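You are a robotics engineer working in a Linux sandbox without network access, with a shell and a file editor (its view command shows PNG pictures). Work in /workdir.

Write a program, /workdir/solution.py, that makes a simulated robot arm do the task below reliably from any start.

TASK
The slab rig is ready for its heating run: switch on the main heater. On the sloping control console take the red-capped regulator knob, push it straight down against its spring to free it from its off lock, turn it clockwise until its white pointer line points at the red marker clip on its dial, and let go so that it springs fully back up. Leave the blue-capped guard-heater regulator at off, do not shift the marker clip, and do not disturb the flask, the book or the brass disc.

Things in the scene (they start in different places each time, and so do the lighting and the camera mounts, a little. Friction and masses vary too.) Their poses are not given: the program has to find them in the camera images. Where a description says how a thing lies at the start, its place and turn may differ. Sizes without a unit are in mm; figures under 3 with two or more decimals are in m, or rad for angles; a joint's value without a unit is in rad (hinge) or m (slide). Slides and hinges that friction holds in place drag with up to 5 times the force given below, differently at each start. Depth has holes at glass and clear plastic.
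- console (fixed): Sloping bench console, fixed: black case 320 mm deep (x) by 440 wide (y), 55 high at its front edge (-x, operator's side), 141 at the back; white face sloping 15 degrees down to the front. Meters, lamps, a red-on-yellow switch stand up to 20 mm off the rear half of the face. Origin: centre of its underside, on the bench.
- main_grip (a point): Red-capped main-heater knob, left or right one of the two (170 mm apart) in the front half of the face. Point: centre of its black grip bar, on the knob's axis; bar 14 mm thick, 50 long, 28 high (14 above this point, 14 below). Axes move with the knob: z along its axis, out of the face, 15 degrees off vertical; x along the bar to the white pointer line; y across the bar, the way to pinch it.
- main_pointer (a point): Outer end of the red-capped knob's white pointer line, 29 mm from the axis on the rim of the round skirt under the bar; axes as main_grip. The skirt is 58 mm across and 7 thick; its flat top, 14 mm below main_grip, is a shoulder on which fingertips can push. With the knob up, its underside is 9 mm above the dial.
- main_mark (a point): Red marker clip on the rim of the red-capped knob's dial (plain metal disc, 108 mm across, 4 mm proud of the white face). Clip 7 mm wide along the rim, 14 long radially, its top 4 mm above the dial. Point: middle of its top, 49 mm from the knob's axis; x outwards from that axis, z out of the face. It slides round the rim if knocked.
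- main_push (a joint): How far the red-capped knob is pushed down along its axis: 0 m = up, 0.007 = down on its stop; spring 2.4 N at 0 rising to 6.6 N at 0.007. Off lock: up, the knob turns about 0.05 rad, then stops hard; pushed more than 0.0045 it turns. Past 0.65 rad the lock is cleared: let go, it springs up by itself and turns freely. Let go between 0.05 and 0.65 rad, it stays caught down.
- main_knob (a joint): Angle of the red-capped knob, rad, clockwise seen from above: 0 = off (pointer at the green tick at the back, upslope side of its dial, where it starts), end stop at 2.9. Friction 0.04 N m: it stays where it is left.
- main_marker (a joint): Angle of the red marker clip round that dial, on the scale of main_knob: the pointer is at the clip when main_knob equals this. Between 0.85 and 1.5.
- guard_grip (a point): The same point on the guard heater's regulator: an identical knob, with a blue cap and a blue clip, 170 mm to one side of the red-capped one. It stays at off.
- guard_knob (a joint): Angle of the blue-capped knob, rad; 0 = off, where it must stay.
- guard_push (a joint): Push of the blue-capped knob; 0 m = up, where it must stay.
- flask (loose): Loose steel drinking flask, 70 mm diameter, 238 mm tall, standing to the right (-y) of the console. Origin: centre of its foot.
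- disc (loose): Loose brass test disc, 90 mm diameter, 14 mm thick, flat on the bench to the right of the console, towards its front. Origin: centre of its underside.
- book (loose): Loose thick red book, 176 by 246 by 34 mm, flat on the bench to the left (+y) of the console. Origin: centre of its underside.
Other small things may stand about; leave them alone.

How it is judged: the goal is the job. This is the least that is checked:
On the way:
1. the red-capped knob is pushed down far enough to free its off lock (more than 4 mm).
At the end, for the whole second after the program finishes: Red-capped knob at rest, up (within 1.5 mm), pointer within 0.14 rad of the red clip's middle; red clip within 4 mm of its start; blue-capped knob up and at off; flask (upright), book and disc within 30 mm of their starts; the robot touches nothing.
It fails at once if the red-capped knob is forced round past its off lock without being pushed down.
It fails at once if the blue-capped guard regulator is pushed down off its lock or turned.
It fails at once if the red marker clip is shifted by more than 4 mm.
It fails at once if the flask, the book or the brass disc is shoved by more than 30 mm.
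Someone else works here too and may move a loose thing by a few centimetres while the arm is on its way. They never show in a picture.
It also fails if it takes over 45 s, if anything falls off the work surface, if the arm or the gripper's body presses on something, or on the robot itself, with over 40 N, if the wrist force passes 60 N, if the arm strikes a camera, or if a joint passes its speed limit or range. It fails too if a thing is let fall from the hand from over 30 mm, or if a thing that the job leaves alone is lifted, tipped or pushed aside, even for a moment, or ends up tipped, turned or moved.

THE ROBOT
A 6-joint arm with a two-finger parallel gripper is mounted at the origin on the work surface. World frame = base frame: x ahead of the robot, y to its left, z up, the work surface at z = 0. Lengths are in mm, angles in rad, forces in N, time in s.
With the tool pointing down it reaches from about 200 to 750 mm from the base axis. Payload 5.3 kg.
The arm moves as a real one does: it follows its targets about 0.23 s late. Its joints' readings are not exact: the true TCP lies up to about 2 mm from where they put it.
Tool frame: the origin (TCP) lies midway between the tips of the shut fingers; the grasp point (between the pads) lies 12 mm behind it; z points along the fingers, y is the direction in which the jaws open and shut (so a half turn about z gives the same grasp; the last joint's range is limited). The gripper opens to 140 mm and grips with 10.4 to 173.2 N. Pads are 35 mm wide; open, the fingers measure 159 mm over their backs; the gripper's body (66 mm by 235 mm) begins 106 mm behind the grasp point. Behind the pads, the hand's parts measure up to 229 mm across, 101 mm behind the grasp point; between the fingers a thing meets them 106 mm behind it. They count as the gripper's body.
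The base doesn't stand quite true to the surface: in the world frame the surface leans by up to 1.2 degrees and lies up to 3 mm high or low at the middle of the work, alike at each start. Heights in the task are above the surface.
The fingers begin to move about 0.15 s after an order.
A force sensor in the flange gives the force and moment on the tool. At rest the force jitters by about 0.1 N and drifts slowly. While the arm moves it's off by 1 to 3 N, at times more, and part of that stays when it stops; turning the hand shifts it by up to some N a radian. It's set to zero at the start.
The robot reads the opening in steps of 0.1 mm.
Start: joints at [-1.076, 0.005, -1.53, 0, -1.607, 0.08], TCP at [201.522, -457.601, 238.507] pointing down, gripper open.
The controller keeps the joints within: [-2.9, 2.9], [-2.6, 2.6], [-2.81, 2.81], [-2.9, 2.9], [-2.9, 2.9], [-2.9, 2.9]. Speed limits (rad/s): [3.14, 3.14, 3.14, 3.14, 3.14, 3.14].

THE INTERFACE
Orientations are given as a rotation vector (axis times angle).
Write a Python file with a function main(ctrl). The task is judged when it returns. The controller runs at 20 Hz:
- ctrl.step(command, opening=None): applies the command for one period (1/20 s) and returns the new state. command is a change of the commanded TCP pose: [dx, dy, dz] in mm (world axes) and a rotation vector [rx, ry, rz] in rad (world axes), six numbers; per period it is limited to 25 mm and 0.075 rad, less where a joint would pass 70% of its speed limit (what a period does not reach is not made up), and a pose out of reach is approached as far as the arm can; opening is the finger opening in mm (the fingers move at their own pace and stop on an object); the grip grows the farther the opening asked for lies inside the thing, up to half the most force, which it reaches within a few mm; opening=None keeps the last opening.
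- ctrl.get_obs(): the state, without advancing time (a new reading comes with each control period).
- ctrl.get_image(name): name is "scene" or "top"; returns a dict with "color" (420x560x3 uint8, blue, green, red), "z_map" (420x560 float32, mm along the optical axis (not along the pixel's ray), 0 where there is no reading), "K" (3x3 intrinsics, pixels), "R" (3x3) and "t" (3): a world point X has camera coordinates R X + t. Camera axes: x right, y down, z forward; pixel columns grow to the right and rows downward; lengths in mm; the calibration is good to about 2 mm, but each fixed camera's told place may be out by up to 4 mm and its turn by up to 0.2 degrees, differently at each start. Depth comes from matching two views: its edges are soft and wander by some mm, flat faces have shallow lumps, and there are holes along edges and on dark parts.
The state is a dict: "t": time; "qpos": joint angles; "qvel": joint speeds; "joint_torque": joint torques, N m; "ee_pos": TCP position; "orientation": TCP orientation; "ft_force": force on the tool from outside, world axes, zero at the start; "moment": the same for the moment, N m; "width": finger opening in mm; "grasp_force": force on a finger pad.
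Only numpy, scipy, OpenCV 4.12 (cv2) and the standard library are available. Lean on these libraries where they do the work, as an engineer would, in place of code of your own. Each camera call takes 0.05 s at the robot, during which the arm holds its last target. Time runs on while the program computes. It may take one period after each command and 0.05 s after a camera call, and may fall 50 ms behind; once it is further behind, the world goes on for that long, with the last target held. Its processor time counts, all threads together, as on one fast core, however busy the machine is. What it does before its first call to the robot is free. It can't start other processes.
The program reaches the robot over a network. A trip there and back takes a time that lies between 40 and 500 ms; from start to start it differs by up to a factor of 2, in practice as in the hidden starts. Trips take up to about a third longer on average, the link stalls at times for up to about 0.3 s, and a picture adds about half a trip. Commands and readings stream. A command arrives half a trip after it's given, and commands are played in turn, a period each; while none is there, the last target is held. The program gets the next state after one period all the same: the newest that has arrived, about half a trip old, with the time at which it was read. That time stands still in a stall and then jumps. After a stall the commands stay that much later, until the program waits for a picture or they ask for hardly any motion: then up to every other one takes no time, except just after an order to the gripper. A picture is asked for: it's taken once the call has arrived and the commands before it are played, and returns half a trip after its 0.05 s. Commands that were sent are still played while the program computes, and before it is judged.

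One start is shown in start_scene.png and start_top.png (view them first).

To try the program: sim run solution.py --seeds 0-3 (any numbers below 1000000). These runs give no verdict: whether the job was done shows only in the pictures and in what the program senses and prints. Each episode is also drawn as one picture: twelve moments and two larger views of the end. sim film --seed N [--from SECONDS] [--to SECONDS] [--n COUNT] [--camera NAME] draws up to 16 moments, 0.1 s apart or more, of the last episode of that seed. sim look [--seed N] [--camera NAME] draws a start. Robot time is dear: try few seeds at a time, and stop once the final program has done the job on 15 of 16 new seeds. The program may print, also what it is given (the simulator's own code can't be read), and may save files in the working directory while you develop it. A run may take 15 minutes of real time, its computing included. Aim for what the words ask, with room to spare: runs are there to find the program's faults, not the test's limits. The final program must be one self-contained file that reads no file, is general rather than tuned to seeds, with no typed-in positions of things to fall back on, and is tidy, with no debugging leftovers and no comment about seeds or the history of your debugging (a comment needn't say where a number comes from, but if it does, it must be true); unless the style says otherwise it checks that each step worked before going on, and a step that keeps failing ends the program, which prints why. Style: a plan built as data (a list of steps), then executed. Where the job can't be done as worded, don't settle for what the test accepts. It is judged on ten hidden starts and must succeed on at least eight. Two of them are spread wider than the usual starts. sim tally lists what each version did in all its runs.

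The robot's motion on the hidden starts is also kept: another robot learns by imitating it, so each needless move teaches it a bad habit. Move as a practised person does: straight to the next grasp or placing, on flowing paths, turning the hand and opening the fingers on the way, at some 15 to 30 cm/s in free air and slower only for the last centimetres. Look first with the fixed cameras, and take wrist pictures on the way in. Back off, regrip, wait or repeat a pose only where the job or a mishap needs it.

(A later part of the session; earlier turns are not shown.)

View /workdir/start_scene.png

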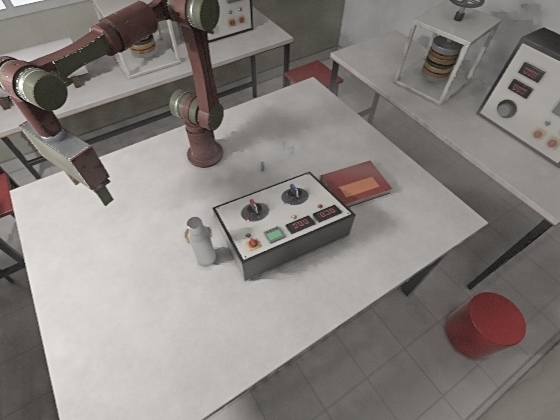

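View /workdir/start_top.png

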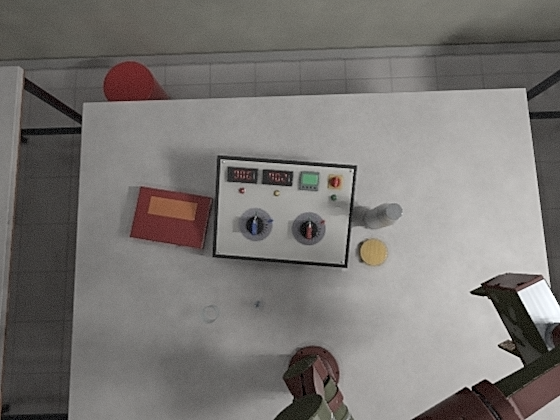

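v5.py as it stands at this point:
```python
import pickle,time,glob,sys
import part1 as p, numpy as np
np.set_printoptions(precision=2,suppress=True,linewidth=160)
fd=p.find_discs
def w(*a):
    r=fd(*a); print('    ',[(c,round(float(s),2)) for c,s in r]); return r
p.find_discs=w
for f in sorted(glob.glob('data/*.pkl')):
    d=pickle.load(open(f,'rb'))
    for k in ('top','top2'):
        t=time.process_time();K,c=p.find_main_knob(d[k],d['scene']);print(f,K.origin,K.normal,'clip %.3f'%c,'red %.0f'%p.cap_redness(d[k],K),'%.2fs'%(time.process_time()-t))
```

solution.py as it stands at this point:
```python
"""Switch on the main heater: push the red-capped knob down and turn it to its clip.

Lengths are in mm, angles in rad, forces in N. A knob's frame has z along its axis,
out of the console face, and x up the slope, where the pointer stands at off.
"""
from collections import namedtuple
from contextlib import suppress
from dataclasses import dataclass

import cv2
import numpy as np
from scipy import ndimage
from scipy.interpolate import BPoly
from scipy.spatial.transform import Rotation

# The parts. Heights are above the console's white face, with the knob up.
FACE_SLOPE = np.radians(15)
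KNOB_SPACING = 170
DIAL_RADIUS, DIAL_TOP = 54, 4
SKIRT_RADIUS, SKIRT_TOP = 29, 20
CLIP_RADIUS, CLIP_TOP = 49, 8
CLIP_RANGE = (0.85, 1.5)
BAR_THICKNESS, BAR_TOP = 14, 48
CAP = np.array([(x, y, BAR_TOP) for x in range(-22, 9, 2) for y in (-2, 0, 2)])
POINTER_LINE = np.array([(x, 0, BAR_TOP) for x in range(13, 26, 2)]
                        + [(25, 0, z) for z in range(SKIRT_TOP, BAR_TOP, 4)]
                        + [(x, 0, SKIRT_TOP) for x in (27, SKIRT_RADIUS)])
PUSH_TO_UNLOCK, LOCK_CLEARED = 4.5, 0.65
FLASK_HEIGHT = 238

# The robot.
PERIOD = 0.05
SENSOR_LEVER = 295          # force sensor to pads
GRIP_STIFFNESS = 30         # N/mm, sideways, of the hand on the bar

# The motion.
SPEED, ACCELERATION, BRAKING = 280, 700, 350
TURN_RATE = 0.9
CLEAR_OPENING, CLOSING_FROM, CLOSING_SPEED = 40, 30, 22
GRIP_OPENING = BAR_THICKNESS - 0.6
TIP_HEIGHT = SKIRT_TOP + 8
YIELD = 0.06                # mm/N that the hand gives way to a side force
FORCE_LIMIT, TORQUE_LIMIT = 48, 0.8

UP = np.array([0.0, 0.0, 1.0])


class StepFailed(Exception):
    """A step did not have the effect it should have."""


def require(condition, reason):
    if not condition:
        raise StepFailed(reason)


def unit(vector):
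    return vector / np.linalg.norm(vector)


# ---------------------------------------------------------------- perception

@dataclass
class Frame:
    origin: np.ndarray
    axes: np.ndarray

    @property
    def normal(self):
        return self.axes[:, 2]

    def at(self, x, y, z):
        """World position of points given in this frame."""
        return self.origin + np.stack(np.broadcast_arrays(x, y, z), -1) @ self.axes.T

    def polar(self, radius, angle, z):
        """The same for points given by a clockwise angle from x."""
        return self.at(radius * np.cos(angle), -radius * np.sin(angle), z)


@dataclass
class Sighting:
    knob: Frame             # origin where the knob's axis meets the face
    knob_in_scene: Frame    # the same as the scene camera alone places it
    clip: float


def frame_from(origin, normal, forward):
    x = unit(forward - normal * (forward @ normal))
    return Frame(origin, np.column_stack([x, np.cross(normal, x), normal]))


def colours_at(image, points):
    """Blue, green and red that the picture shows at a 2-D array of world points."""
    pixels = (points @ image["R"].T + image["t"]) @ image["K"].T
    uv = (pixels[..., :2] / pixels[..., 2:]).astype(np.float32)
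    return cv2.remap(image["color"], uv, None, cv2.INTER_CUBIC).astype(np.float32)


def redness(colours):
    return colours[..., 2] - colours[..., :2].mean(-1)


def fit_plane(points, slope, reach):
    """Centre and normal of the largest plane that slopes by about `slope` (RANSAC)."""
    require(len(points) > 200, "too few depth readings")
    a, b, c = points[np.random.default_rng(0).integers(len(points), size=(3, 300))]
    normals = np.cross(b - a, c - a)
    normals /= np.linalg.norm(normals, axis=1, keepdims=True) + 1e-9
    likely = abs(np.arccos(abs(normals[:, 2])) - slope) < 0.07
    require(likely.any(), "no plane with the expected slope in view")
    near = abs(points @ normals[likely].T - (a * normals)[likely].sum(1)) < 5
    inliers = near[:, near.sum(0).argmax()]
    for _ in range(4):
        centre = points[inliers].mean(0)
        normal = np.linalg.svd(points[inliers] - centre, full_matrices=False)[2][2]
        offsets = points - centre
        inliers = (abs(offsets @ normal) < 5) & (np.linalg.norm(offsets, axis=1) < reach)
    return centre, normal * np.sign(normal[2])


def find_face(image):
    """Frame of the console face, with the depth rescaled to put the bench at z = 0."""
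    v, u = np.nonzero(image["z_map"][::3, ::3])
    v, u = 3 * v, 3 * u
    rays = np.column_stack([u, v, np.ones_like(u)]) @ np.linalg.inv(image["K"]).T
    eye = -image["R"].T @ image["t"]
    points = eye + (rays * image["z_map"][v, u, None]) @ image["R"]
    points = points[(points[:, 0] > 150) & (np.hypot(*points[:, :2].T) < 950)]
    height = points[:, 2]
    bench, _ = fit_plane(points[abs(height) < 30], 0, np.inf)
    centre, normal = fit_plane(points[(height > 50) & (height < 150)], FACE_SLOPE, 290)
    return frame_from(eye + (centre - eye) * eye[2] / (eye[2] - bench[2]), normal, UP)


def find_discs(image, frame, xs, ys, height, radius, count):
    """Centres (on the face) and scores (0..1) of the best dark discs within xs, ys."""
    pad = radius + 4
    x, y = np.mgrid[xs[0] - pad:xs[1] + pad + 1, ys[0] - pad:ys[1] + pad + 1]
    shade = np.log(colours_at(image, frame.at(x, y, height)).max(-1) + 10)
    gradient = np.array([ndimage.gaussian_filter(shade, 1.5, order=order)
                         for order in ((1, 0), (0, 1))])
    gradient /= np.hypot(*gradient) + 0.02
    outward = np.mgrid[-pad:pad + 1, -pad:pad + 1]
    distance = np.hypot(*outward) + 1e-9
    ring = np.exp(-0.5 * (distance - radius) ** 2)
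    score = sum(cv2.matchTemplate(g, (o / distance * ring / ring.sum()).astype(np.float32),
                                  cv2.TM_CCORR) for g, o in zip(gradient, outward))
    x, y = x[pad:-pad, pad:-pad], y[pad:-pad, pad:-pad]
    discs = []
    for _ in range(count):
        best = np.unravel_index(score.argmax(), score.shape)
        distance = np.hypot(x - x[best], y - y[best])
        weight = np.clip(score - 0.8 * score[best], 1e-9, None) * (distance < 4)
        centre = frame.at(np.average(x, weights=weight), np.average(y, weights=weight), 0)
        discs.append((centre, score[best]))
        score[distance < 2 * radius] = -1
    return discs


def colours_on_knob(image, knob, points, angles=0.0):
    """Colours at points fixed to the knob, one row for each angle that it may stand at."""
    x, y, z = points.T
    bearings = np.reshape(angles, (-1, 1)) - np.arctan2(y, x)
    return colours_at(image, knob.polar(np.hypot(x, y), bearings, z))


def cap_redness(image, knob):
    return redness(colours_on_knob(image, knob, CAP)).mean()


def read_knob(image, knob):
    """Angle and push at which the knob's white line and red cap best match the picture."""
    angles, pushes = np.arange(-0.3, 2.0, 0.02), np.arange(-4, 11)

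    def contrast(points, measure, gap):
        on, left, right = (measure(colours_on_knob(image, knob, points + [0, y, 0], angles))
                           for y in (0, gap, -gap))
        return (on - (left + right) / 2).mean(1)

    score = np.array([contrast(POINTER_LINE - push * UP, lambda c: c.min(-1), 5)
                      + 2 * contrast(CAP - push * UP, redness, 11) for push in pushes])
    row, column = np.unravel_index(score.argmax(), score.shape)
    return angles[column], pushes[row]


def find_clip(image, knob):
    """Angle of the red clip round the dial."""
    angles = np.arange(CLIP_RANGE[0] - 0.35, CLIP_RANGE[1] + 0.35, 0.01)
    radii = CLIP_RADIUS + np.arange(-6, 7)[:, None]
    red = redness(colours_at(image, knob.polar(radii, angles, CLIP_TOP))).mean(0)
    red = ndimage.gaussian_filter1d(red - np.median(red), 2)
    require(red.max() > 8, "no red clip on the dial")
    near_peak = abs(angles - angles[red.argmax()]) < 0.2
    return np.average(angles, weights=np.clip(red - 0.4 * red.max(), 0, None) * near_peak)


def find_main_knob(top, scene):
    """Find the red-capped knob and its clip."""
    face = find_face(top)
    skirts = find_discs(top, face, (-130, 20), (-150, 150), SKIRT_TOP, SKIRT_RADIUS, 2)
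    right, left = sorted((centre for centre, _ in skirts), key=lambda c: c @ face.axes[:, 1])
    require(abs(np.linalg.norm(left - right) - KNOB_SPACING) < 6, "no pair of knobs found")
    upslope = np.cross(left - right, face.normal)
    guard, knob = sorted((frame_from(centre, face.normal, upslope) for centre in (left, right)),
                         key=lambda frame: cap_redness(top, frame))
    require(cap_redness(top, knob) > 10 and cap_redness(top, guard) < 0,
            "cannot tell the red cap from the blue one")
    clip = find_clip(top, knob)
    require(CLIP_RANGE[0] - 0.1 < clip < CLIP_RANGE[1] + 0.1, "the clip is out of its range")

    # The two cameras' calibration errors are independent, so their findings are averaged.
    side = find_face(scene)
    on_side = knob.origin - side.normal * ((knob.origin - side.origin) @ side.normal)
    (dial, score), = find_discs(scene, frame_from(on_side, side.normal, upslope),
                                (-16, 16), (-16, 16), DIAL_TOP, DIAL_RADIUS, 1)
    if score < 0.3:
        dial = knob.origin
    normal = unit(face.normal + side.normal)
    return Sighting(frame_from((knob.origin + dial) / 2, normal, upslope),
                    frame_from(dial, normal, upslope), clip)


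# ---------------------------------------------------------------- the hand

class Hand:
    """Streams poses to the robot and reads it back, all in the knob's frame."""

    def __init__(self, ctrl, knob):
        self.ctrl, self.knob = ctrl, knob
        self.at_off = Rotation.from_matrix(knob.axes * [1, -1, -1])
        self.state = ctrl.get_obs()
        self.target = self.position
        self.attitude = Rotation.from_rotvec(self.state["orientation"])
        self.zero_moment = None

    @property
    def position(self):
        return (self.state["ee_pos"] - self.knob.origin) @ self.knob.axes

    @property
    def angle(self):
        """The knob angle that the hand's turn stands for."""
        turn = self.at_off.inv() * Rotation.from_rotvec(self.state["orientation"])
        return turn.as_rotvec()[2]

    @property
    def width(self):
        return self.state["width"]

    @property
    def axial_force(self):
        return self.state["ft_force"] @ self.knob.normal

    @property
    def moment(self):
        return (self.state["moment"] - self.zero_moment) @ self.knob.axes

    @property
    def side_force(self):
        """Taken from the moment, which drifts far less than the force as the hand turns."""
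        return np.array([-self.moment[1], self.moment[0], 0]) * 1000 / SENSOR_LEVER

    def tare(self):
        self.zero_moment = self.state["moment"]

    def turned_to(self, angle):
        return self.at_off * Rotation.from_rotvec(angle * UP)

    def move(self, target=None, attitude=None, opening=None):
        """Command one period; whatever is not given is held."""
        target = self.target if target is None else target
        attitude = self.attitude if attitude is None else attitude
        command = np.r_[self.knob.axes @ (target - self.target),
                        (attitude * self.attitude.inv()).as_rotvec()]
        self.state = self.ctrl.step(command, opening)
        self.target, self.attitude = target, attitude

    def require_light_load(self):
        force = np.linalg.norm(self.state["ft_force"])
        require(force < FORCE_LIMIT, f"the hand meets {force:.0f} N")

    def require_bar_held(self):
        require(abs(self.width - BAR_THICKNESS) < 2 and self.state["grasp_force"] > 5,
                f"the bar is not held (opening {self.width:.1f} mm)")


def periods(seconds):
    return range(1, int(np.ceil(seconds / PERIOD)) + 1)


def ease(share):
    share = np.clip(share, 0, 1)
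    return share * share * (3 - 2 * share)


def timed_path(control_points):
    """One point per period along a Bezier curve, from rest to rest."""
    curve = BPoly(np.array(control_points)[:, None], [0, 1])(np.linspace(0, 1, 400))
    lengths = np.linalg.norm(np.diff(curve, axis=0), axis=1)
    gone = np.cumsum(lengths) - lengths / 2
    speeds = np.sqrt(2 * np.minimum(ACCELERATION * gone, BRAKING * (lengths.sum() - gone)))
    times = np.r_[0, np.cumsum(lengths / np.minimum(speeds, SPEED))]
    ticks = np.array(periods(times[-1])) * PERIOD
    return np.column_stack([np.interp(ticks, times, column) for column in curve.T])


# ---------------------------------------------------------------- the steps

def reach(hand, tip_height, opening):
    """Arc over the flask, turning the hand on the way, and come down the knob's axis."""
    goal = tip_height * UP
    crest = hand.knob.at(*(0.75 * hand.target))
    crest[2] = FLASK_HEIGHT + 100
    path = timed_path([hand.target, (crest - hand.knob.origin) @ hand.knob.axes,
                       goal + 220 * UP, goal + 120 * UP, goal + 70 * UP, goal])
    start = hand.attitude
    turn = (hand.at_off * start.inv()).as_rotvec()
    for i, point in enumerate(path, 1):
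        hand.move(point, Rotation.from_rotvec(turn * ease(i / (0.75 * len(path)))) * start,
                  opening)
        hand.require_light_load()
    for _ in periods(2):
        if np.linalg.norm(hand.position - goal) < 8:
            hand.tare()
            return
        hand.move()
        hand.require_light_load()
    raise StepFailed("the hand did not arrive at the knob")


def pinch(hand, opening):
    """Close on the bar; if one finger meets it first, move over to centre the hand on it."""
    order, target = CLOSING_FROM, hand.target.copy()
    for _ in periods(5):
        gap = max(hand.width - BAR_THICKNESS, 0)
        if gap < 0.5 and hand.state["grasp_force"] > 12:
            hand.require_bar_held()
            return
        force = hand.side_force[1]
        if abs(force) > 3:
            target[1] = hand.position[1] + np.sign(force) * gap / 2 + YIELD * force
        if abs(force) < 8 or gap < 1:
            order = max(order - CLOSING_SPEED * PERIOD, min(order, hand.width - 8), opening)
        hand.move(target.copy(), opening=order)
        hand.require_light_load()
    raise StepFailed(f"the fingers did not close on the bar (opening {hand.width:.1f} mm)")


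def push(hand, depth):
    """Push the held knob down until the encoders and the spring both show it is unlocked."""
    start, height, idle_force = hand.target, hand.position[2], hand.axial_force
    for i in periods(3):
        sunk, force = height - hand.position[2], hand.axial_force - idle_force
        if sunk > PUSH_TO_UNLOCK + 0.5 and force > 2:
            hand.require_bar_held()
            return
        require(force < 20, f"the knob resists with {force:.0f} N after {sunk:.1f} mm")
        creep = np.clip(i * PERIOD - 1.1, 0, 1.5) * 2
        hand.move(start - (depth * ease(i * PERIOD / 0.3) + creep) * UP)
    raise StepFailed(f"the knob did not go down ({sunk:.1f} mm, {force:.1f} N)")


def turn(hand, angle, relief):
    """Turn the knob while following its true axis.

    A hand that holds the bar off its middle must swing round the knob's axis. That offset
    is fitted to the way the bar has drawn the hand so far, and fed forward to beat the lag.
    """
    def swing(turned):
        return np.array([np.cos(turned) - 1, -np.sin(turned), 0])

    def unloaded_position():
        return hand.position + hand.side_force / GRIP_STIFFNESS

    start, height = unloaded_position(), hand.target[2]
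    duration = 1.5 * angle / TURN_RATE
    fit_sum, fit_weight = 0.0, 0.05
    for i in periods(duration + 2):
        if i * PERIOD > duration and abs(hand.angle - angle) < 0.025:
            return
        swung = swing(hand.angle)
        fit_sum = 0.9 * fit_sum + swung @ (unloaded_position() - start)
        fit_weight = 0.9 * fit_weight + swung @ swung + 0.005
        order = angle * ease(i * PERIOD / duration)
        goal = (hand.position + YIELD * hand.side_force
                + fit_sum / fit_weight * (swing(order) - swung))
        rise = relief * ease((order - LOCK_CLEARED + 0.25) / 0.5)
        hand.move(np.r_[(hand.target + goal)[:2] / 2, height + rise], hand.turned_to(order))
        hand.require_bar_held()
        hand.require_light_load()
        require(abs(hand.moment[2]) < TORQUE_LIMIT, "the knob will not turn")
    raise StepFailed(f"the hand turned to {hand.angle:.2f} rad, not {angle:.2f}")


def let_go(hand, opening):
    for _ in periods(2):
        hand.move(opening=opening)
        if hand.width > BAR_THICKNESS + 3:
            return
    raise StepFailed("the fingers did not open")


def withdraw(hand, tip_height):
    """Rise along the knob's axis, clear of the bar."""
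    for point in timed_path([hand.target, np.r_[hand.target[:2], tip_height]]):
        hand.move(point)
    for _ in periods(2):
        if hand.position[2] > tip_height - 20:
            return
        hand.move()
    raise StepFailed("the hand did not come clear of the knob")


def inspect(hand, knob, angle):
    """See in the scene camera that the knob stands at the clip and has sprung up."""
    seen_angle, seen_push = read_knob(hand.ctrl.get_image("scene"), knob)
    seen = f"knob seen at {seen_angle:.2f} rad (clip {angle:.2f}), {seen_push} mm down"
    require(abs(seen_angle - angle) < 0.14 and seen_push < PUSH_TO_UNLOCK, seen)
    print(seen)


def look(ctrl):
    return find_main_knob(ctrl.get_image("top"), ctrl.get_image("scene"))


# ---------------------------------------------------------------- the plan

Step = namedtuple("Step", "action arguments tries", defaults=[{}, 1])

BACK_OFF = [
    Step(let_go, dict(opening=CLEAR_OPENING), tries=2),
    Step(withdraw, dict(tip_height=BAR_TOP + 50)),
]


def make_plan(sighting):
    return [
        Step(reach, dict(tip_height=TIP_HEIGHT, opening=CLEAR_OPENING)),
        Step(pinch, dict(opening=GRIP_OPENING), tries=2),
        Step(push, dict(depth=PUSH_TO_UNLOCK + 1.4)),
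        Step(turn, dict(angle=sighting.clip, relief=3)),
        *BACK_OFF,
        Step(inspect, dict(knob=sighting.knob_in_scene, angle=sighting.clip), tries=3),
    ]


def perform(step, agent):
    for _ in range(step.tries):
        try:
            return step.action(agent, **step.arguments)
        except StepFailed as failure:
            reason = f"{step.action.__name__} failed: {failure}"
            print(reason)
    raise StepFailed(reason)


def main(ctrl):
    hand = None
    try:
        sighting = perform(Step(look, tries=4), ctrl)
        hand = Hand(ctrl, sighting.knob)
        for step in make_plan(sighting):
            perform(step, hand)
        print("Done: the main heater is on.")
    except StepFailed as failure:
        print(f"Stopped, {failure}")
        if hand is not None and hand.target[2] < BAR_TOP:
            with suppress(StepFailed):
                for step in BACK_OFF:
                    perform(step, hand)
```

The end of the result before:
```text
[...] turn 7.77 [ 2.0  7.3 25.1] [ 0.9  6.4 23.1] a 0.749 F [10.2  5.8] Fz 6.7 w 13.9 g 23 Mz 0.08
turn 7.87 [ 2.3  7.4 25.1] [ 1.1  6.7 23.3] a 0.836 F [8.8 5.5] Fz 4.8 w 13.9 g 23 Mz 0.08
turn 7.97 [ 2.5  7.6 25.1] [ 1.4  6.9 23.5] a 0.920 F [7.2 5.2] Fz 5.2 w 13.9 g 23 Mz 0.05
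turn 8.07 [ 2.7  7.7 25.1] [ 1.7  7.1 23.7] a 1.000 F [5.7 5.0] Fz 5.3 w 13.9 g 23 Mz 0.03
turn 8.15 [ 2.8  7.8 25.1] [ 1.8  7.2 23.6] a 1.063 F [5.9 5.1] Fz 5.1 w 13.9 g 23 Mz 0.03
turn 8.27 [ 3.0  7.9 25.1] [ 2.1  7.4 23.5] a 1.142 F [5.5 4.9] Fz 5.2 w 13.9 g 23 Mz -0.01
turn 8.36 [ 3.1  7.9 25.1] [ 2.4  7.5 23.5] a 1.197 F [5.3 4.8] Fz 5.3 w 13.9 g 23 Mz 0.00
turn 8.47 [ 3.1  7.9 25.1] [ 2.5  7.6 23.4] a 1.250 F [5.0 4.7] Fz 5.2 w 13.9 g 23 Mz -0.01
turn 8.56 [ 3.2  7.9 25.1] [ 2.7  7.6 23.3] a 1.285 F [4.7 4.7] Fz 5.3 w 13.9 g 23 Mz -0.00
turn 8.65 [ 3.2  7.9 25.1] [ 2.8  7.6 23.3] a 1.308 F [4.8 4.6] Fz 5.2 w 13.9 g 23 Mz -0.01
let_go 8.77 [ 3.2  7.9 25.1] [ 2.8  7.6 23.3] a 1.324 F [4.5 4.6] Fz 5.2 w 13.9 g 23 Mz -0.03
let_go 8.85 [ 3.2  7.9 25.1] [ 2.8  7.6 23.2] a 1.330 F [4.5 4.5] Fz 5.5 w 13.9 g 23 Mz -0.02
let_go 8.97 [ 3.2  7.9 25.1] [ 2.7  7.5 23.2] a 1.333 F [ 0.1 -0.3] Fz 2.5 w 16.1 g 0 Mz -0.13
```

```bash
cd /workdir; python3 - <<'E'
s=open('solution.py').read()
def rep(a,b):
    global s
    assert a in s,a
    s=s.replace(a,b)
rep("CLOSING_SPEED = 40, 30, 22","CLOSING_SPEED = 36, 30, 22")
rep("FORCE_LIMIT, TORQUE_LIMIT = 48, 0.8","FREE_FORCE_LIMIT, HELD_FORCE_LIMIT = 25, 45\nTORQUE_LIMIT = 0.8          # N m")
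rep("def require_light_load(self):","def require_force_below(self, limit):")
rep("force < FORCE_LIMIT","force < limit")
s=s.replace("require_light_load()","require_force_below(FREE_FORCE_LIMIT)",2).replace("require_light_load()","require_force_below(HELD_FORCE_LIMIT)")
rep('''to beat the lag.
''','''to beat the lag.
    Sideways corrections make the arm sag, so the push is eased by `relief` as the lock
    clears; this keeps the knob from jamming on its bottom stop.
''')
rep('''    clip: float
''','''    clip: float
    scene: dict             # the scene camera's picture of the knob at off
''')
rep("frame_from(dial, normal, upslope), clip)","frame_from(dial, normal, upslope), clip, scene)")
a=s.index("def inspect");b=s.index("def look")
s=s[:a]+'''def inspect(hand, sighting):
    """See in the scene camera that the knob stands at the clip, as high as it began."""
    angle, push_now = read_knob(hand.ctrl.get_image("scene"), sighting.knob_in_scene)
    _, push_before = read_knob(sighting.scene, sighting.knob_in_scene)
    sunk = push_now - push_before
    seen = f"knob seen at {angle:.2f} rad (clip {sighting.clip:.2f}), {sunk} mm down"
    require(abs(angle - sighting.clip) < 0.14 and sunk < PUSH_TO_UNLOCK - 1, seen)
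    print(seen)


'''+s[b:]
rep("dict(knob=sighting.knob_in_scene, angle=sighting.clip)","dict(sighting=sighting)")
rep('''    """Push the held knob down until the encoders and the spring both show it is unlocked."""''','''    """Push the held knob down until travel and spring force both show that it is unlocked."""''')
rep("        creep = np.clip(i * PERIOD - 1.1, 0, 1.5) * 2\n","        creep = np.clip(i * PERIOD - 1.1, 0, 1.5) * 2   # in case the arm stops short\n")
open('solution.py','w').write(s)
E
cat > v8.py <<'E'
import pickle,glob,numpy as np,solution as s
rng=np.random.default_rng(0)
for f in sorted(glob.glob('data/*.pkl')):
    d=pickle.load(open(f,'rb'));S=s.find_main_knob(d['top'],d['scene']);out=[]
    for g in (.4,.6,1.5,2.):
        im=[dict(d[k],color=np.clip(d[k]['color']*g+rng.normal(0,3,(420,560,3)),0,255).astype(np.uint8)) for k in('top','scene')]
        try: T=s.find_main_knob(*im);out.append('%.1f/%.3f'%(np.linalg.norm(T.knob.origin-S.knob.origin),T.clip-S.clip))
        except s.StepFailed as e: out.append(str(e))
    print(out)
E
python3 v8.py; sim run solution.py --seeds 100-103
```

```text
['no red clip on the dial', '0.0/0.009', '0.0/0.004', '0.7/0.000']
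['0.1/-0.025', '0.1/0.002', '0.1/0.006', '0.1/0.001']
['no red clip on the dial', '0.0/0.025', '0.1/-0.001', '0.3/-0.001']
['no red clip on the dial', '0.1/-0.017', '0.0/0.006', '0.3/0.007']
['0.2/-0.016', '0.1/-0.051', '0.3/0.003', '0.2/0.002']
['no red clip on the dial', '0.2/0.010', '0.0/0.004', '0.2/-0.013']
['no red clip on the dial', '0.3/-0.031', '0.4/0.001', '0.4/-0.009']
['0.2/0.011', '0.2/-0.002', '0.0/0.016', '0.1/0.010']
seed 100: ran (10.2 s)
  peaks (forces smoothed over 0.04 s; joint_speed as a share of its limit): {'wrist_N': 24.65, 'joint_speed': 0.3}
  printed:
    knob seen at 1.32 rad (clip 1.35), 2 mm down
    Done: the main heater is on.
seed 101: ran (11.21 s)
  peaks (forces smoothed over 0.04 s; joint_speed as a share of its limit): {'wrist_N': 25.3, 'joint_speed': 0.28}
  printed:
    knob seen at 1.36 rad (clip 1.38), 1 mm down
    Done: the main heater is on.
seed 102: ran (10.64 s)
  peaks (forces smoothed over 0.04 s; joint_speed as a share of its limit): {'wrist_N': 18.39, 'joint_speed': 0.28}
  printed:
    knob seen at 1.24 rad (clip 1.23), 1 mm down
    Done: the main heater is on.
seed 103: ran (9.83 s)
  peaks (forces smoothed over 0.04 s; joint_speed as a share of its limit): {'wrist_N': 19.83, 'joint_speed': 0.27}
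  printed:
    knob seen at 1.16 rad (clip 1.13), -1 mm down
    Done: the main heater is on.
seed 100 drawn, picture: /workdir/pics/film_16_100.png
seed 101 drawn, picture: /workdir/pics/film_16_101.png
seed 102 drawn, picture: /workdir/pics/film_16_102.png
seed 103 drawn, picture: /workdir/pics/film_16_103.png
4 run
```

View /workdir/pics/film_16_100.png

```bash
cd /workdir; cat > v9.py <<'E'
import pickle,glob,numpy as np
from solution import *
import solution as s
fc=s.find_clip
def w(image,knob):
    o=[]
    for a0 in (0,2.5,3.7):
        angles=np.arange(.5,1.85,.01)+a0
        red=redness(colours_at(image,knob.polar(49+np.arange(-6,7)[:,None],angles,8))).mean(0)
        o.append(round(float(ndimage.gaussian_filter1d(red-np.median(red),2).max()),1))
    print(o);return fc(image,knob)
s.find_clip=w
for f in sorted(glob.glob('data/*.pkl')):
    d=pickle.load(open(f,'rb'));s.find_main_knob(d['top'],d['scene'])
E
python3 v9.py
```

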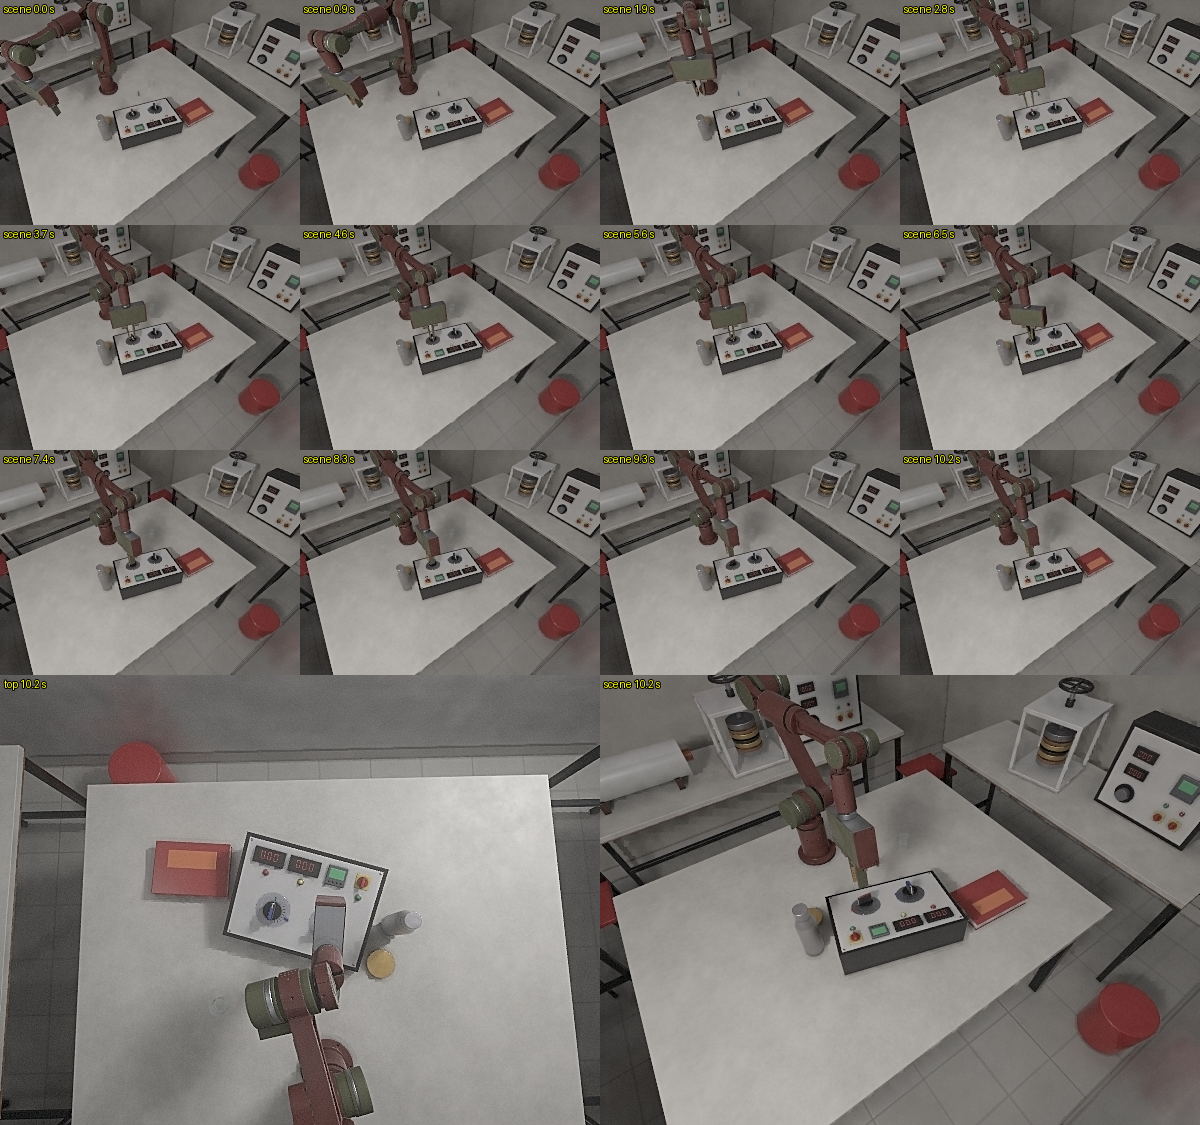

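```text
[21.8, 0.3, 0.4]
[21.4, 0.7, 0.5]
[17.4, 0.6, 0.6]
[17.8, 0.2, 0.4]
[16.1, 0.3, 0.5]
[19.4, 0.4, 0.3]
[16.7, 0.4, 0.6]
[21.9, 0.5, 0.6]
```

```bash
cd /workdir; sed -i 's/red.max() > 8/red.max() > 4/; s/cap_redness(top, knob) > 10/cap_redness(top, knob) > 5/' solution.py
cat solution.py - > probe.py <<'E'

def main(ctrl):
    S=look(ctrl);h=Hand(ctrl,S.knob)
    for st in make_plan(S):
        if st.action is let_go: xy=h.position
        perform(st,h)
    here=h.target
    for p in timed_path([here,here+[0,220,120]]): h.move(p)
    for _ in range(10): h.move()
    top=ctrl.get_image('top');x,y=np.mgrid[70:-70:-.25,70:-70:-.25]
    cv2.imwrite('t.png',colours_at(top,S.knob.at(x,y,15)).astype(np.uint8))
    print('clip after',find_main_knob(top,S.scene).clip if 0 else '')
    for p in timed_path([h.target,here+[0,0,60],here,np.r_[xy[:2],60],np.r_[xy[:2],30]]): h.move(p)
    for _ in range(16): h.move()
    for _ in range(16): h.move(opening=13.4)
    z,f=h.position[2],h.axial_force
    for i in range(70):
        h.move(h.target-.15*UP)
        if i%3==0: print('%.1f mm %.1f N'%(z-h.position[2],h.axial_force-f),end='; ')
        if h.axial_force-f>10: break
    let_go(h,36);withdraw(h,98)
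E
sim run probe.py --seeds 100
```

View /workdir/t.png

```text
seed 100: ran (20.05 s)
  peaks (forces smoothed over 0.04 s; joint_speed as a share of its limit): {'wrist_N': 24.65, 'joint_speed': 0.3}
  printed:
    knob seen at 1.32 rad (clip 1.35), 2 mm down
    clip after 
    0.0 mm 0.4 N; 0.0 mm 0.4 N; 0.0 mm 0.1 N; 0.5 mm 0.8 N; 1.1 mm 0.7 N; 1.5 mm 0.7 N; 1.9 mm 0.6 N; 2.4 mm 1.2 N; 2.8 mm 1.7 N; 3.3 mm 2.3 N; 3.7 mm 2.8 N; 4.1 mm 2.2 N; 4.6 mm 2.6 N; 4.9 mm 3.2 N; 5.3 mm 3.5 N; 5.8 mm 3.3 N; 6.2 mm 3.8 N; 6.3 mm 3.9 N; 6.9 mm 6.4 N; 6.9 mm 10.2 N; 
seed 100 drawn, picture: /workdir/pics/film_17_100.png
1 run
```

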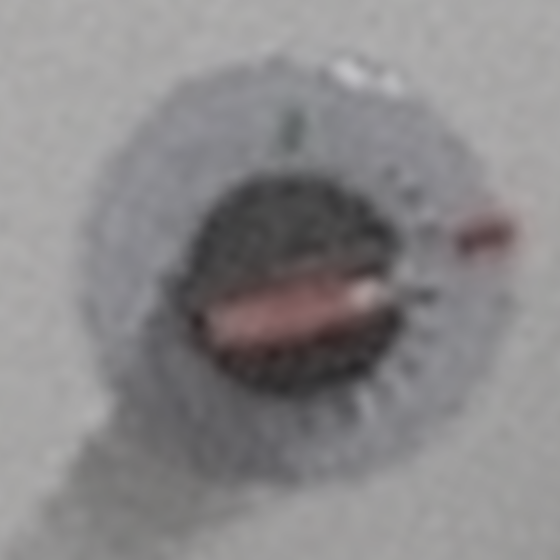

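```bash
cd /workdir; sim run solution.py --seeds 200-207 | grep -v drawn
```

```bash
cd /workdir; sed -n 1,50p solution.py; sed -n '/- the steps/,$p' solution.py; awk 'length>100' solution.py
```

```text
seed 200: ran (9.86 s)
  peaks (forces smoothed over 0.04 s; joint_speed as a share of its limit): {'wrist_N': 28.16, 'joint_speed': 0.28}
  printed:
    knob seen at 1.00 rad (clip 1.02), -1 mm down
    Done: the main heater is on.
seed 201: ran (9.95 s)
  peaks (forces smoothed over 0.04 s; joint_speed as a share of its limit): {'wrist_N': 13.67, 'joint_speed': 0.27}
  printed:
    knob seen at 1.16 rad (clip 1.22), 1 mm down
    Done: the main heater is on.
seed 202: ran (11.82 s)
  peaks (forces smoothed over 0.04 s; joint_speed as a share of its limit): {'wrist_N': 25.45, 'joint_speed': 0.29}
  printed:
    knob seen at 1.18 rad (clip 1.21), -1 mm down
    Done: the main heater is on.
seed 203: ran (10.58 s)
  peaks (forces smoothed over 0.04 s; joint_speed as a share of its limit): {'wrist_N': 17.76, 'joint_speed': 0.28}
  printed:
    knob seen at 1.08 rad (clip 1.12), -3 mm down
    Done: the main heater is on.
seed 204: ran (10.63 s)
  peaks (forces smoothed over 0.04 s; joint_speed as a share of its limit): {'wrist_N': 25.23, 'joint_speed': 0.28}
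  printed:
    knob seen at 1.34 rad (clip 1.37), 1 mm down
    Done: the main heater is on.
seed 205: ran (10.29 s)
  peaks (forces smoothed over 0.04 s; joint_speed as a share of its limit): {'wrist_N': 6.72, 'joint_speed': 0.28}
  printed:
    knob seen at 1.62 rad (clip 1.49), 0 mm down
    Done: the main heater is on.
seed 206: ran (11.1 s)
  peaks (forces smoothed over 0.04 s; joint_speed as a share of its limit): {'wrist_N': 20.74, 'joint_speed': 0.28}
  printed:
    knob seen at 1.28 rad (clip 1.33), -1 mm down
    Done: the main heater is on.
seed 207: ran (10.54 s)
  peaks (forces smoothed over 0.04 s; joint_speed as a share of its limit): {'wrist_N': 17.29, 'joint_speed': 0.28}
  printed:
    knob seen at 1.14 rad (clip 1.15), -1 mm down
    Done: the main heater is on.
8 run
```

```text
"""Switch on the main heater: push the red-capped knob down and turn it to its clip.

Lengths are in mm, angles in rad, forces in N. A knob's frame has z along its axis,
out of the console face, and x up the slope, where the pointer stands at off.
"""
from collections import namedtuple
from contextlib import suppress
from dataclasses import dataclass

import cv2
import numpy as np
from scipy import ndimage
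from scipy.interpolate import BPoly
from scipy.spatial.transform import Rotation

# The parts. Heights are above the console's white face, with the knob up.
FACE_SLOPE = np.radians(15)
KNOB_SPACING = 170
DIAL_RADIUS, DIAL_TOP = 54, 4
SKIRT_RADIUS, SKIRT_TOP = 29, 20
CLIP_RADIUS, CLIP_TOP = 49, 8
CLIP_RANGE = (0.85, 1.5)
BAR_THICKNESS, BAR_TOP = 14, 48
CAP = np.array([(x, y, BAR_TOP) for x in range(-22, 9, 2) for y in (-2, 0, 2)])
POINTER_LINE = np.array([(x, 0, BAR_TOP) for x in range(13, 26, 2)]
                        + [(25, 0, z) for z in range(SKIRT_TOP, BAR_TOP, 4)]
                        + [(x, 0, SKIRT_TOP) for x in (27, SKIRT_RADIUS)])
PUSH_TO_UNLOCK, LOCK_CLEARED = 4.5, 0.65
FLASK_HEIGHT = 238

# The robot.
PERIOD = 0.05
SENSOR_LEVER = 295          # force sensor to pads
GRIP_STIFFNESS = 30         # N/mm, sideways, of the hand on the bar

# The motion.
SPEED, ACCELERATION, BRAKING = 280, 700, 350
TURN_RATE = 0.9
CLEAR_OPENING, CLOSING_FROM, CLOSING_SPEED = 36, 30, 22
GRIP_OPENING = BAR_THICKNESS - 0.6
TIP_HEIGHT = SKIRT_TOP + 8
YIELD = 0.06                # mm/N that the hand gives way to a side force
FREE_FORCE_LIMIT, HELD_FORCE_LIMIT = 25, 45
TORQUE_LIMIT = 0.8          # N m

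UP = np.array([0.0, 0.0, 1.0])


class StepFailed(Exception):
    """A step did not have the effect it should have."""
# ---------------------------------------------------------------- the steps

def reach(hand, tip_height, opening):
    """Arc over the flask, turning the hand on the way, and come down the knob's axis."""
    goal = tip_height * UP
    crest = hand.knob.at(*(0.75 * hand.target))
    crest[2] = FLASK_HEIGHT + 100
    path = timed_path([hand.target, (crest - hand.knob.origin) @ hand.knob.axes,
                       goal + 220 * UP, goal + 120 * UP, goal + 70 * UP, goal])
    start = hand.attitude
    turn = (hand.at_off * start.inv()).as_rotvec()
    for i, point in enumerate(path, 1):
        hand.move(point, Rotation.from_rotvec(turn * ease(i / (0.75 * len(path)))) * start,
                  opening)
        hand.require_force_below(FREE_FORCE_LIMIT)
    for _ in periods(2):
        if np.linalg.norm(hand.position - goal) < 8:
            hand.tare()
            return
        hand.move()
        hand.require_force_below(FREE_FORCE_LIMIT)
    raise StepFailed("the hand did not arrive at the knob")


def pinch(hand, opening):
    """Close on the bar; if one finger meets it first, move over to centre the hand on it."""
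    order, target = CLOSING_FROM, hand.target.copy()
    for _ in periods(5):
        gap = max(hand.width - BAR_THICKNESS, 0)
        if gap < 0.5 and hand.state["grasp_force"] > 12:
            hand.require_bar_held()
            return
        force = hand.side_force[1]
        if abs(force) > 3:
            target[1] = hand.position[1] + np.sign(force) * gap / 2 + YIELD * force
        if abs(force) < 8 or gap < 1:
            order = max(order - CLOSING_SPEED * PERIOD, min(order, hand.width - 8), opening)
        hand.move(target.copy(), opening=order)
        hand.require_force_below(HELD_FORCE_LIMIT)
    raise StepFailed(f"the fingers did not close on the bar (opening {hand.width:.1f} mm)")


def push(hand, depth):
    """Push the held knob down until travel and spring force both show that it is unlocked."""
    start, height, idle_force = hand.target, hand.position[2], hand.axial_force
    for i in periods(3):
        sunk, force = height - hand.position[2], hand.axial_force - idle_force
        if sunk > PUSH_TO_UNLOCK + 0.5 and force > 2:
            hand.require_bar_held()
            return
        require(force < 20, f"the knob resists with {force:.0f} N after {sunk:.1f} mm")
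        creep = np.clip(i * PERIOD - 1.1, 0, 1.5) * 2   # in case the arm stops short
        hand.move(start - (depth * ease(i * PERIOD / 0.3) + creep) * UP)
    raise StepFailed(f"the knob did not go down ({sunk:.1f} mm, {force:.1f} N)")


def turn(hand, angle, relief):
    """Turn the knob while following its true axis.

    A hand that holds the bar off its middle must swing round the knob's axis. That offset
    is fitted to the way the bar has drawn the hand so far, and fed forward to beat the lag.
    Sideways corrections make the arm sag, so the push is eased by `relief` as the lock
    clears; this keeps the knob from jamming on its bottom stop.
    """
    def swing(turned):
        return np.array([np.cos(turned) - 1, -np.sin(turned), 0])

    def unloaded_position():
        return hand.position + hand.side_force / GRIP_STIFFNESS

    start, height = unloaded_position(), hand.target[2]
    duration = 1.5 * angle / TURN_RATE
    fit_sum, fit_weight = 0.0, 0.05
    for i in periods(duration + 2):
        if i * PERIOD > duration and abs(hand.angle - angle) < 0.025:
            return
        swung = swing(hand.angle)
        fit_sum = 0.9 * fit_sum + swung @ (unloaded_position() - start)
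        fit_weight = 0.9 * fit_weight + swung @ swung + 0.005
        order = angle * ease(i * PERIOD / duration)
        goal = (hand.position + YIELD * hand.side_force
                + fit_sum / fit_weight * (swing(order) - swung))
        rise = relief * ease((order - LOCK_CLEARED + 0.25) / 0.5)
        hand.move(np.r_[(hand.target + goal)[:2] / 2, height + rise], hand.turned_to(order))
        hand.require_bar_held()
        hand.require_force_below(HELD_FORCE_LIMIT)
        require(abs(hand.moment[2]) < TORQUE_LIMIT, "the knob will not turn")
    raise StepFailed(f"the hand turned to {hand.angle:.2f} rad, not {angle:.2f}")


def let_go(hand, opening):
    for _ in periods(2):
        hand.move(opening=opening)
        if hand.width > BAR_THICKNESS + 3:
            return
    raise StepFailed("the fingers did not open")


def withdraw(hand, tip_height):
    """Rise along the knob's axis, clear of the bar."""
    for point in timed_path([hand.target, np.r_[hand.target[:2], tip_height]]):
        hand.move(point)
    for _ in periods(2):
        if hand.position[2] > tip_height - 20:
            return
        hand.move()
    raise StepFailed("the hand did not come clear of the knob")


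def inspect(hand, sighting):
    """See in the scene camera that the knob stands at the clip, as high as it began."""
    angle, push_now = read_knob(hand.ctrl.get_image("scene"), sighting.knob_in_scene)
    _, push_before = read_knob(sighting.scene, sighting.knob_in_scene)
    sunk = push_now - push_before
    seen = f"knob seen at {angle:.2f} rad (clip {sighting.clip:.2f}), {sunk} mm down"
    require(abs(angle - sighting.clip) < 0.14 and sunk < PUSH_TO_UNLOCK - 1, seen)
    print(seen)


def look(ctrl):
    return find_main_knob(ctrl.get_image("top"), ctrl.get_image("scene"))


# ---------------------------------------------------------------- the plan

Step = namedtuple("Step", "action arguments tries", defaults=[{}, 1])

BACK_OFF = [
    Step(let_go, dict(opening=CLEAR_OPENING), tries=2),
    Step(withdraw, dict(tip_height=BAR_TOP + 50)),
]


def make_plan(sighting):
    return [
        Step(reach, dict(tip_height=TIP_HEIGHT, opening=CLEAR_OPENING)),
        Step(pinch, dict(opening=GRIP_OPENING), tries=2),
        Step(push, dict(depth=PUSH_TO_UNLOCK + 1.4)),
        Step(turn, dict(angle=sighting.clip, relief=3)),
        *BACK_OFF,
        Step(inspect, dict(sighting=sighting), tries=3),
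    ]


def perform(step, agent):
    for _ in range(step.tries):
        try:
            return step.action(agent, **step.arguments)
        except StepFailed as failure:
            reason = f"{step.action.__name__} failed: {failure}"
            print(reason)
    raise StepFailed(reason)


def main(ctrl):
    hand = None
    try:
        sighting = perform(Step(look, tries=4), ctrl)
        hand = Hand(ctrl, sighting.knob)
        for step in make_plan(sighting):
            perform(step, hand)
        print("Done: the main heater is on.")
    except StepFailed as failure:
        print(f"Stopped, {failure}")
        if hand is not None and hand.target[2] < BAR_TOP:
            with suppress(StepFailed):
                for step in BACK_OFF:
                    perform(step, hand)
```

```bash
cd /workdir; cat solution.py - > probe.py <<'E'

def main(ctrl):
    import pickle
    S=look(ctrl);h=Hand(ctrl,S.knob)
    for st in make_plan(S): perform(st,h)
    sc=ctrl.get_image('scene');here=h.target;print('hand',h.angle)
    for p in timed_path([here,here+[0,220,120]]): h.move(p)
    for _ in range(10): h.move()
    top=ctrl.get_image('top');x,y=np.mgrid[70:-70:-.25,70:-70:-.25]
    cv2.imwrite('t.png',np.hstack([colours_at(top,S.knob.at(x,y,8)),colours_at(top,S.knob.at(x,y,48)),colours_at(sc,S.knob_in_scene.at(x,y,34))]).astype(np.uint8))
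    pickle.dump((sc,S.scene,S.knob_in_scene.origin,S.knob_in_scene.axes,S.clip),open('p205.pkl','wb'))
    print('top reading',read_knob(top,S.knob))
E
sim run probe.py --seeds 205
```

View /workdir/t.png

```text
seed 205: ran (12.67 s, 0.07 s of it while the program computed)
  peaks (forces smoothed over 0.04 s; joint_speed as a share of its limit): {'wrist_N': 6.72, 'joint_speed': 0.28}
  printed:
    knob seen at 1.62 rad (clip 1.49), 0 mm down
    hand 1.4888427179735266
    top reading (np.float64(1.6600000000000017), np.int64(10))
seed 205 drawn, picture: /workdir/pics/film_26_205.png
1 run
```

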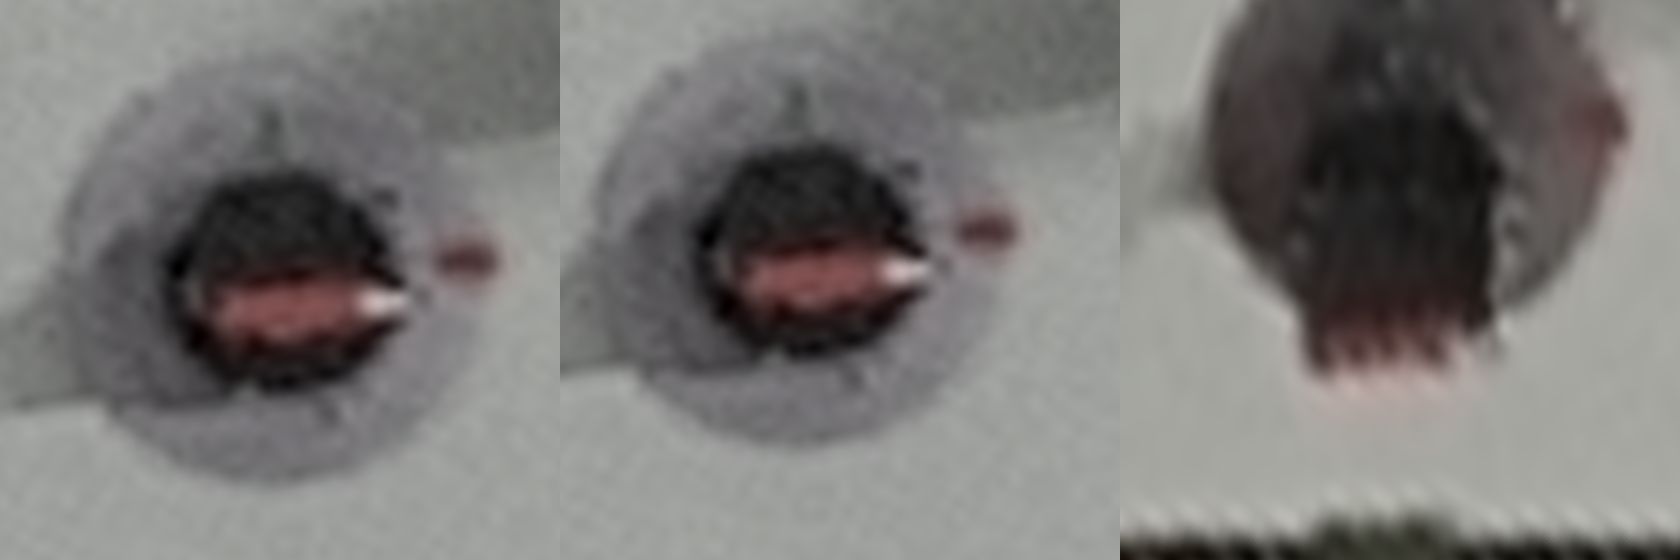

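```bash
cd /workdir; sim run solution.py --seeds 208-215 | grep -v drawn; sim tally; python3 - <<'E'
import cv2,glob,numpy as np
fs=[sorted(glob.glob('pics/film_*_%d.png'%s))[0] for s in range(200,216)]
ims=[cv2.imread(f)[760:1060,680:1120] for f in fs]
cv2.imwrite('t.png',np.vstack([np.hstack(ims[i:i+4]) for i in range(0,16,4)]))
E
```

View /workdir/t.png

```text
seed 208: ran (11.22 s)
  peaks (forces smoothed over 0.04 s; joint_speed as a share of its limit): {'wrist_N': 23.47, 'joint_speed': 0.28}
  printed:
    knob seen at 1.36 rad (clip 1.40), -1 mm down
    Done: the main heater is on.
seed 209: ran (12.32 s)
  peaks (forces smoothed over 0.04 s; joint_speed as a share of its limit): {'wrist_N': 30.51, 'joint_speed': 0.28}
  printed:
    knob seen at 1.26 rad (clip 1.33), -3 mm down
    Done: the main heater is on.
seed 210: ran (11.17 s)
  peaks (forces smoothed over 0.04 s; joint_speed as a share of its limit): {'wrist_N': 25.0, 'joint_speed': 0.29}
  printed:
    knob seen at 1.40 rad (clip 1.41), -2 mm down
    Done: the main heater is on.
seed 211: ran (10.92 s)
  peaks (forces smoothed over 0.04 s; joint_speed as a share of its limit): {'wrist_N': 7.94, 'joint_speed': 0.28}
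  printed:
    knob seen at 0.94 rad (clip 0.97), 0 mm down
    Done: the main heater is on.
seed 212: ran (9.75 s)
  peaks (forces smoothed over 0.04 s; joint_speed as a share of its limit): {'wrist_N': 11.9, 'joint_speed': 0.28}
  printed:
    knob seen at 0.96 rad (clip 0.96), 0 mm down
    Done: the main heater is on.
seed 213: ran (9.77 s)
  peaks (forces smoothed over 0.04 s; joint_speed as a share of its limit): {'wrist_N': 12.06, 'joint_speed': 0.28}
  printed:
    knob seen at 0.98 rad (clip 1.00), 1 mm down
    Done: the main heater is on.
seed 214: ran (10.21 s)
  peaks (forces smoothed over 0.04 s; joint_speed as a share of its limit): {'wrist_N': 20.52, 'joint_speed': 0.28}
  printed:
    knob seen at 1.00 rad (clip 0.98), 1 mm down
    Done: the main heater is on.
seed 215: ran (9.72 s)
  peaks (forces smoothed over 0.04 s; joint_speed as a share of its limit): {'wrist_N': 12.38, 'joint_speed': 0.27}
  printed:
    knob seen at 0.94 rad (clip 0.93), 0 mm down
    Done: the main heater is on.
8 run
version 1, grab.py: 8 runs, on seeds 0-7; peak wrist force 0 N, highest fall 0 mm, largest shift of a thing to be left alone 0 mm
version 2, exp.py: 1 runs, on seeds 1; peak wrist force 42 N, highest fall 0 mm, largest shift of a thing to be left alone 0 mm
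version 3, dbg.py: 1 runs, on seeds 1; peak wrist force 50 N, highest fall 0 mm, largest shift of a thing to be left alone 0 mm
version 4, dbg.py: 1 runs, on seeds 1; peak wrist force 20 N, highest fall 0 mm, largest shift of a thing to be left alone 0 mm
version 5, dbg.py: 1 runs, on seeds 1; peak wrist force 18 N, highest fall 0 mm, largest shift of a thing to be left alone 0 mm
version 6, solution.py: 4 runs, on seeds 100-103; peak wrist force 25 N, highest fall 0 mm, largest shift of a thing to be left alone 0 mm
version 7, probe.py: 1 runs, on seeds 100; peak wrist force 25 N, highest fall 0 mm, largest shift of a thing to be left alone 0 mm
version 8, solution.py as it stands: 16 runs, on seeds 200-215; peak wrist force 30 N, highest fall 0 mm, largest shift of a thing to be left alone 0 mm
version 9, probe.py: 1 runs, on seeds 205; peak wrist force 7 N, highest fall 0 mm, largest shift of a thing to be left alone 0 mm
```

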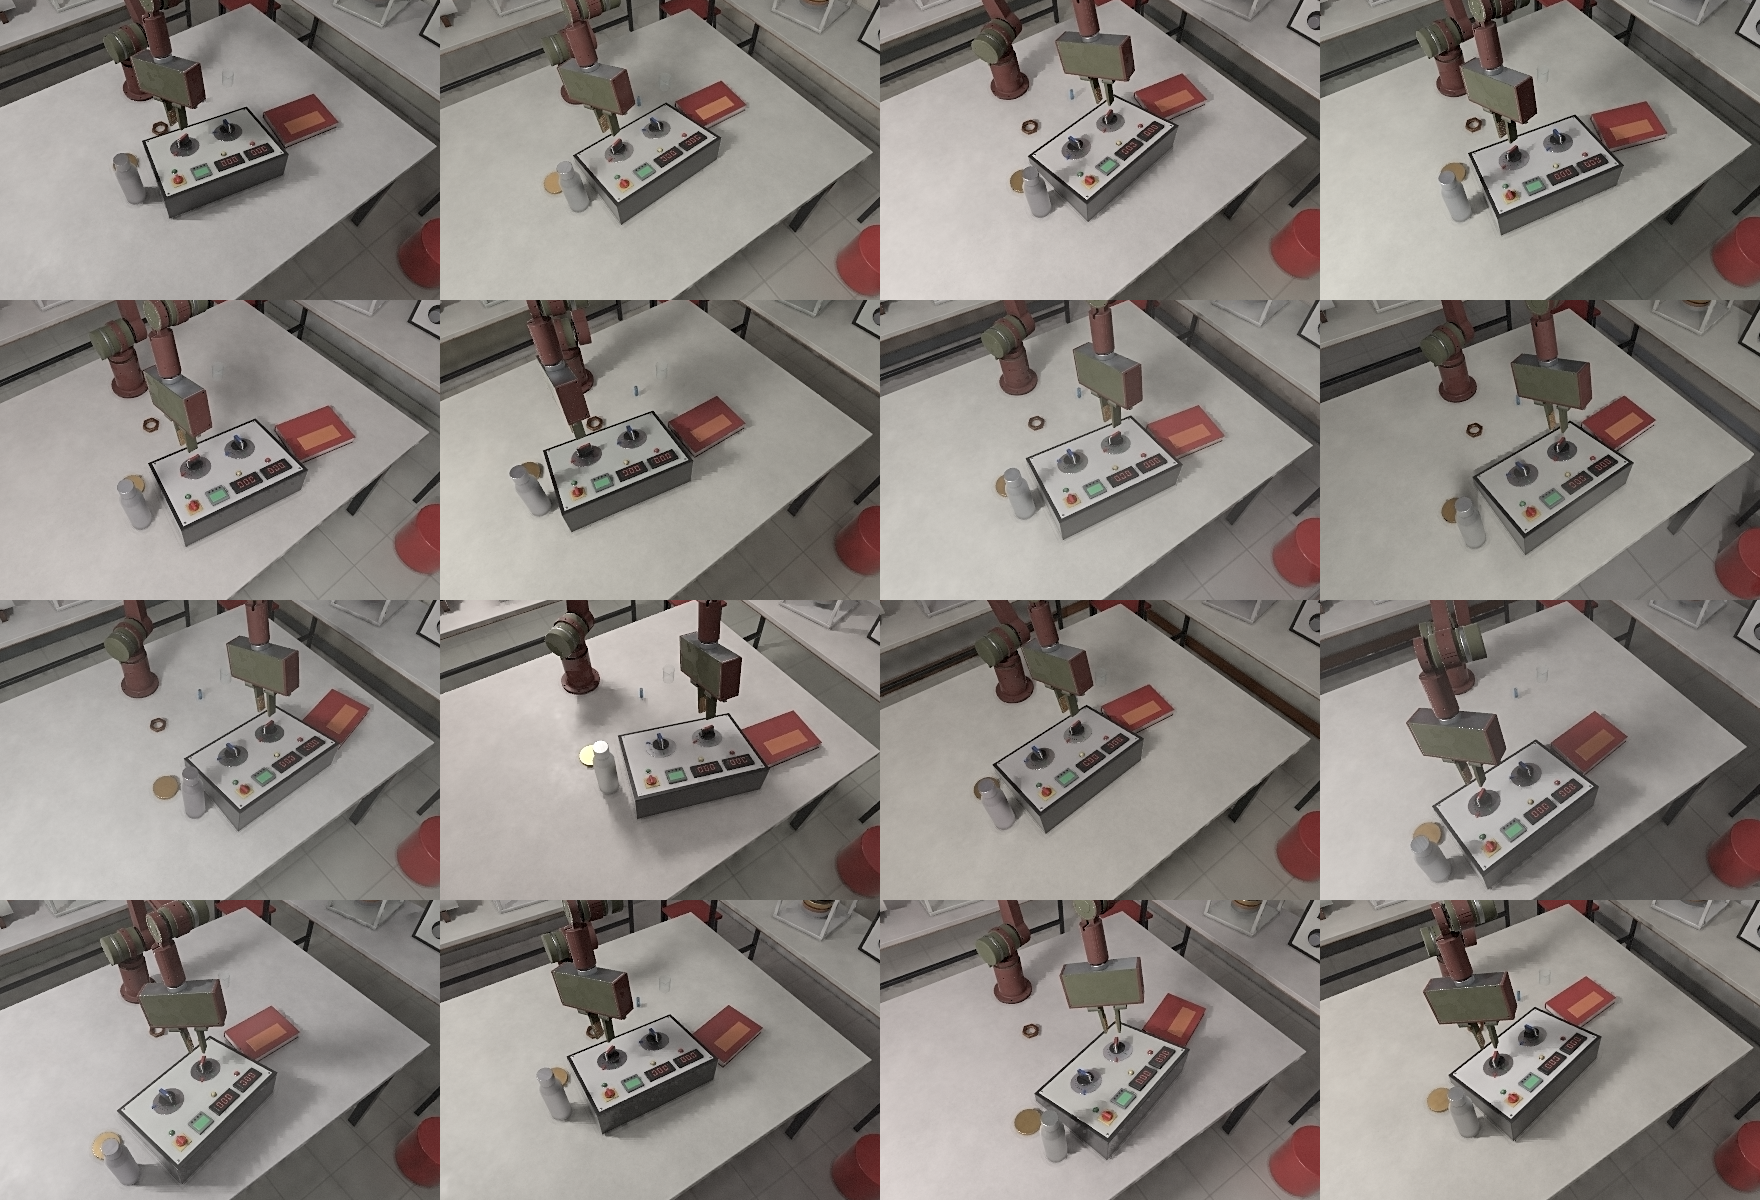

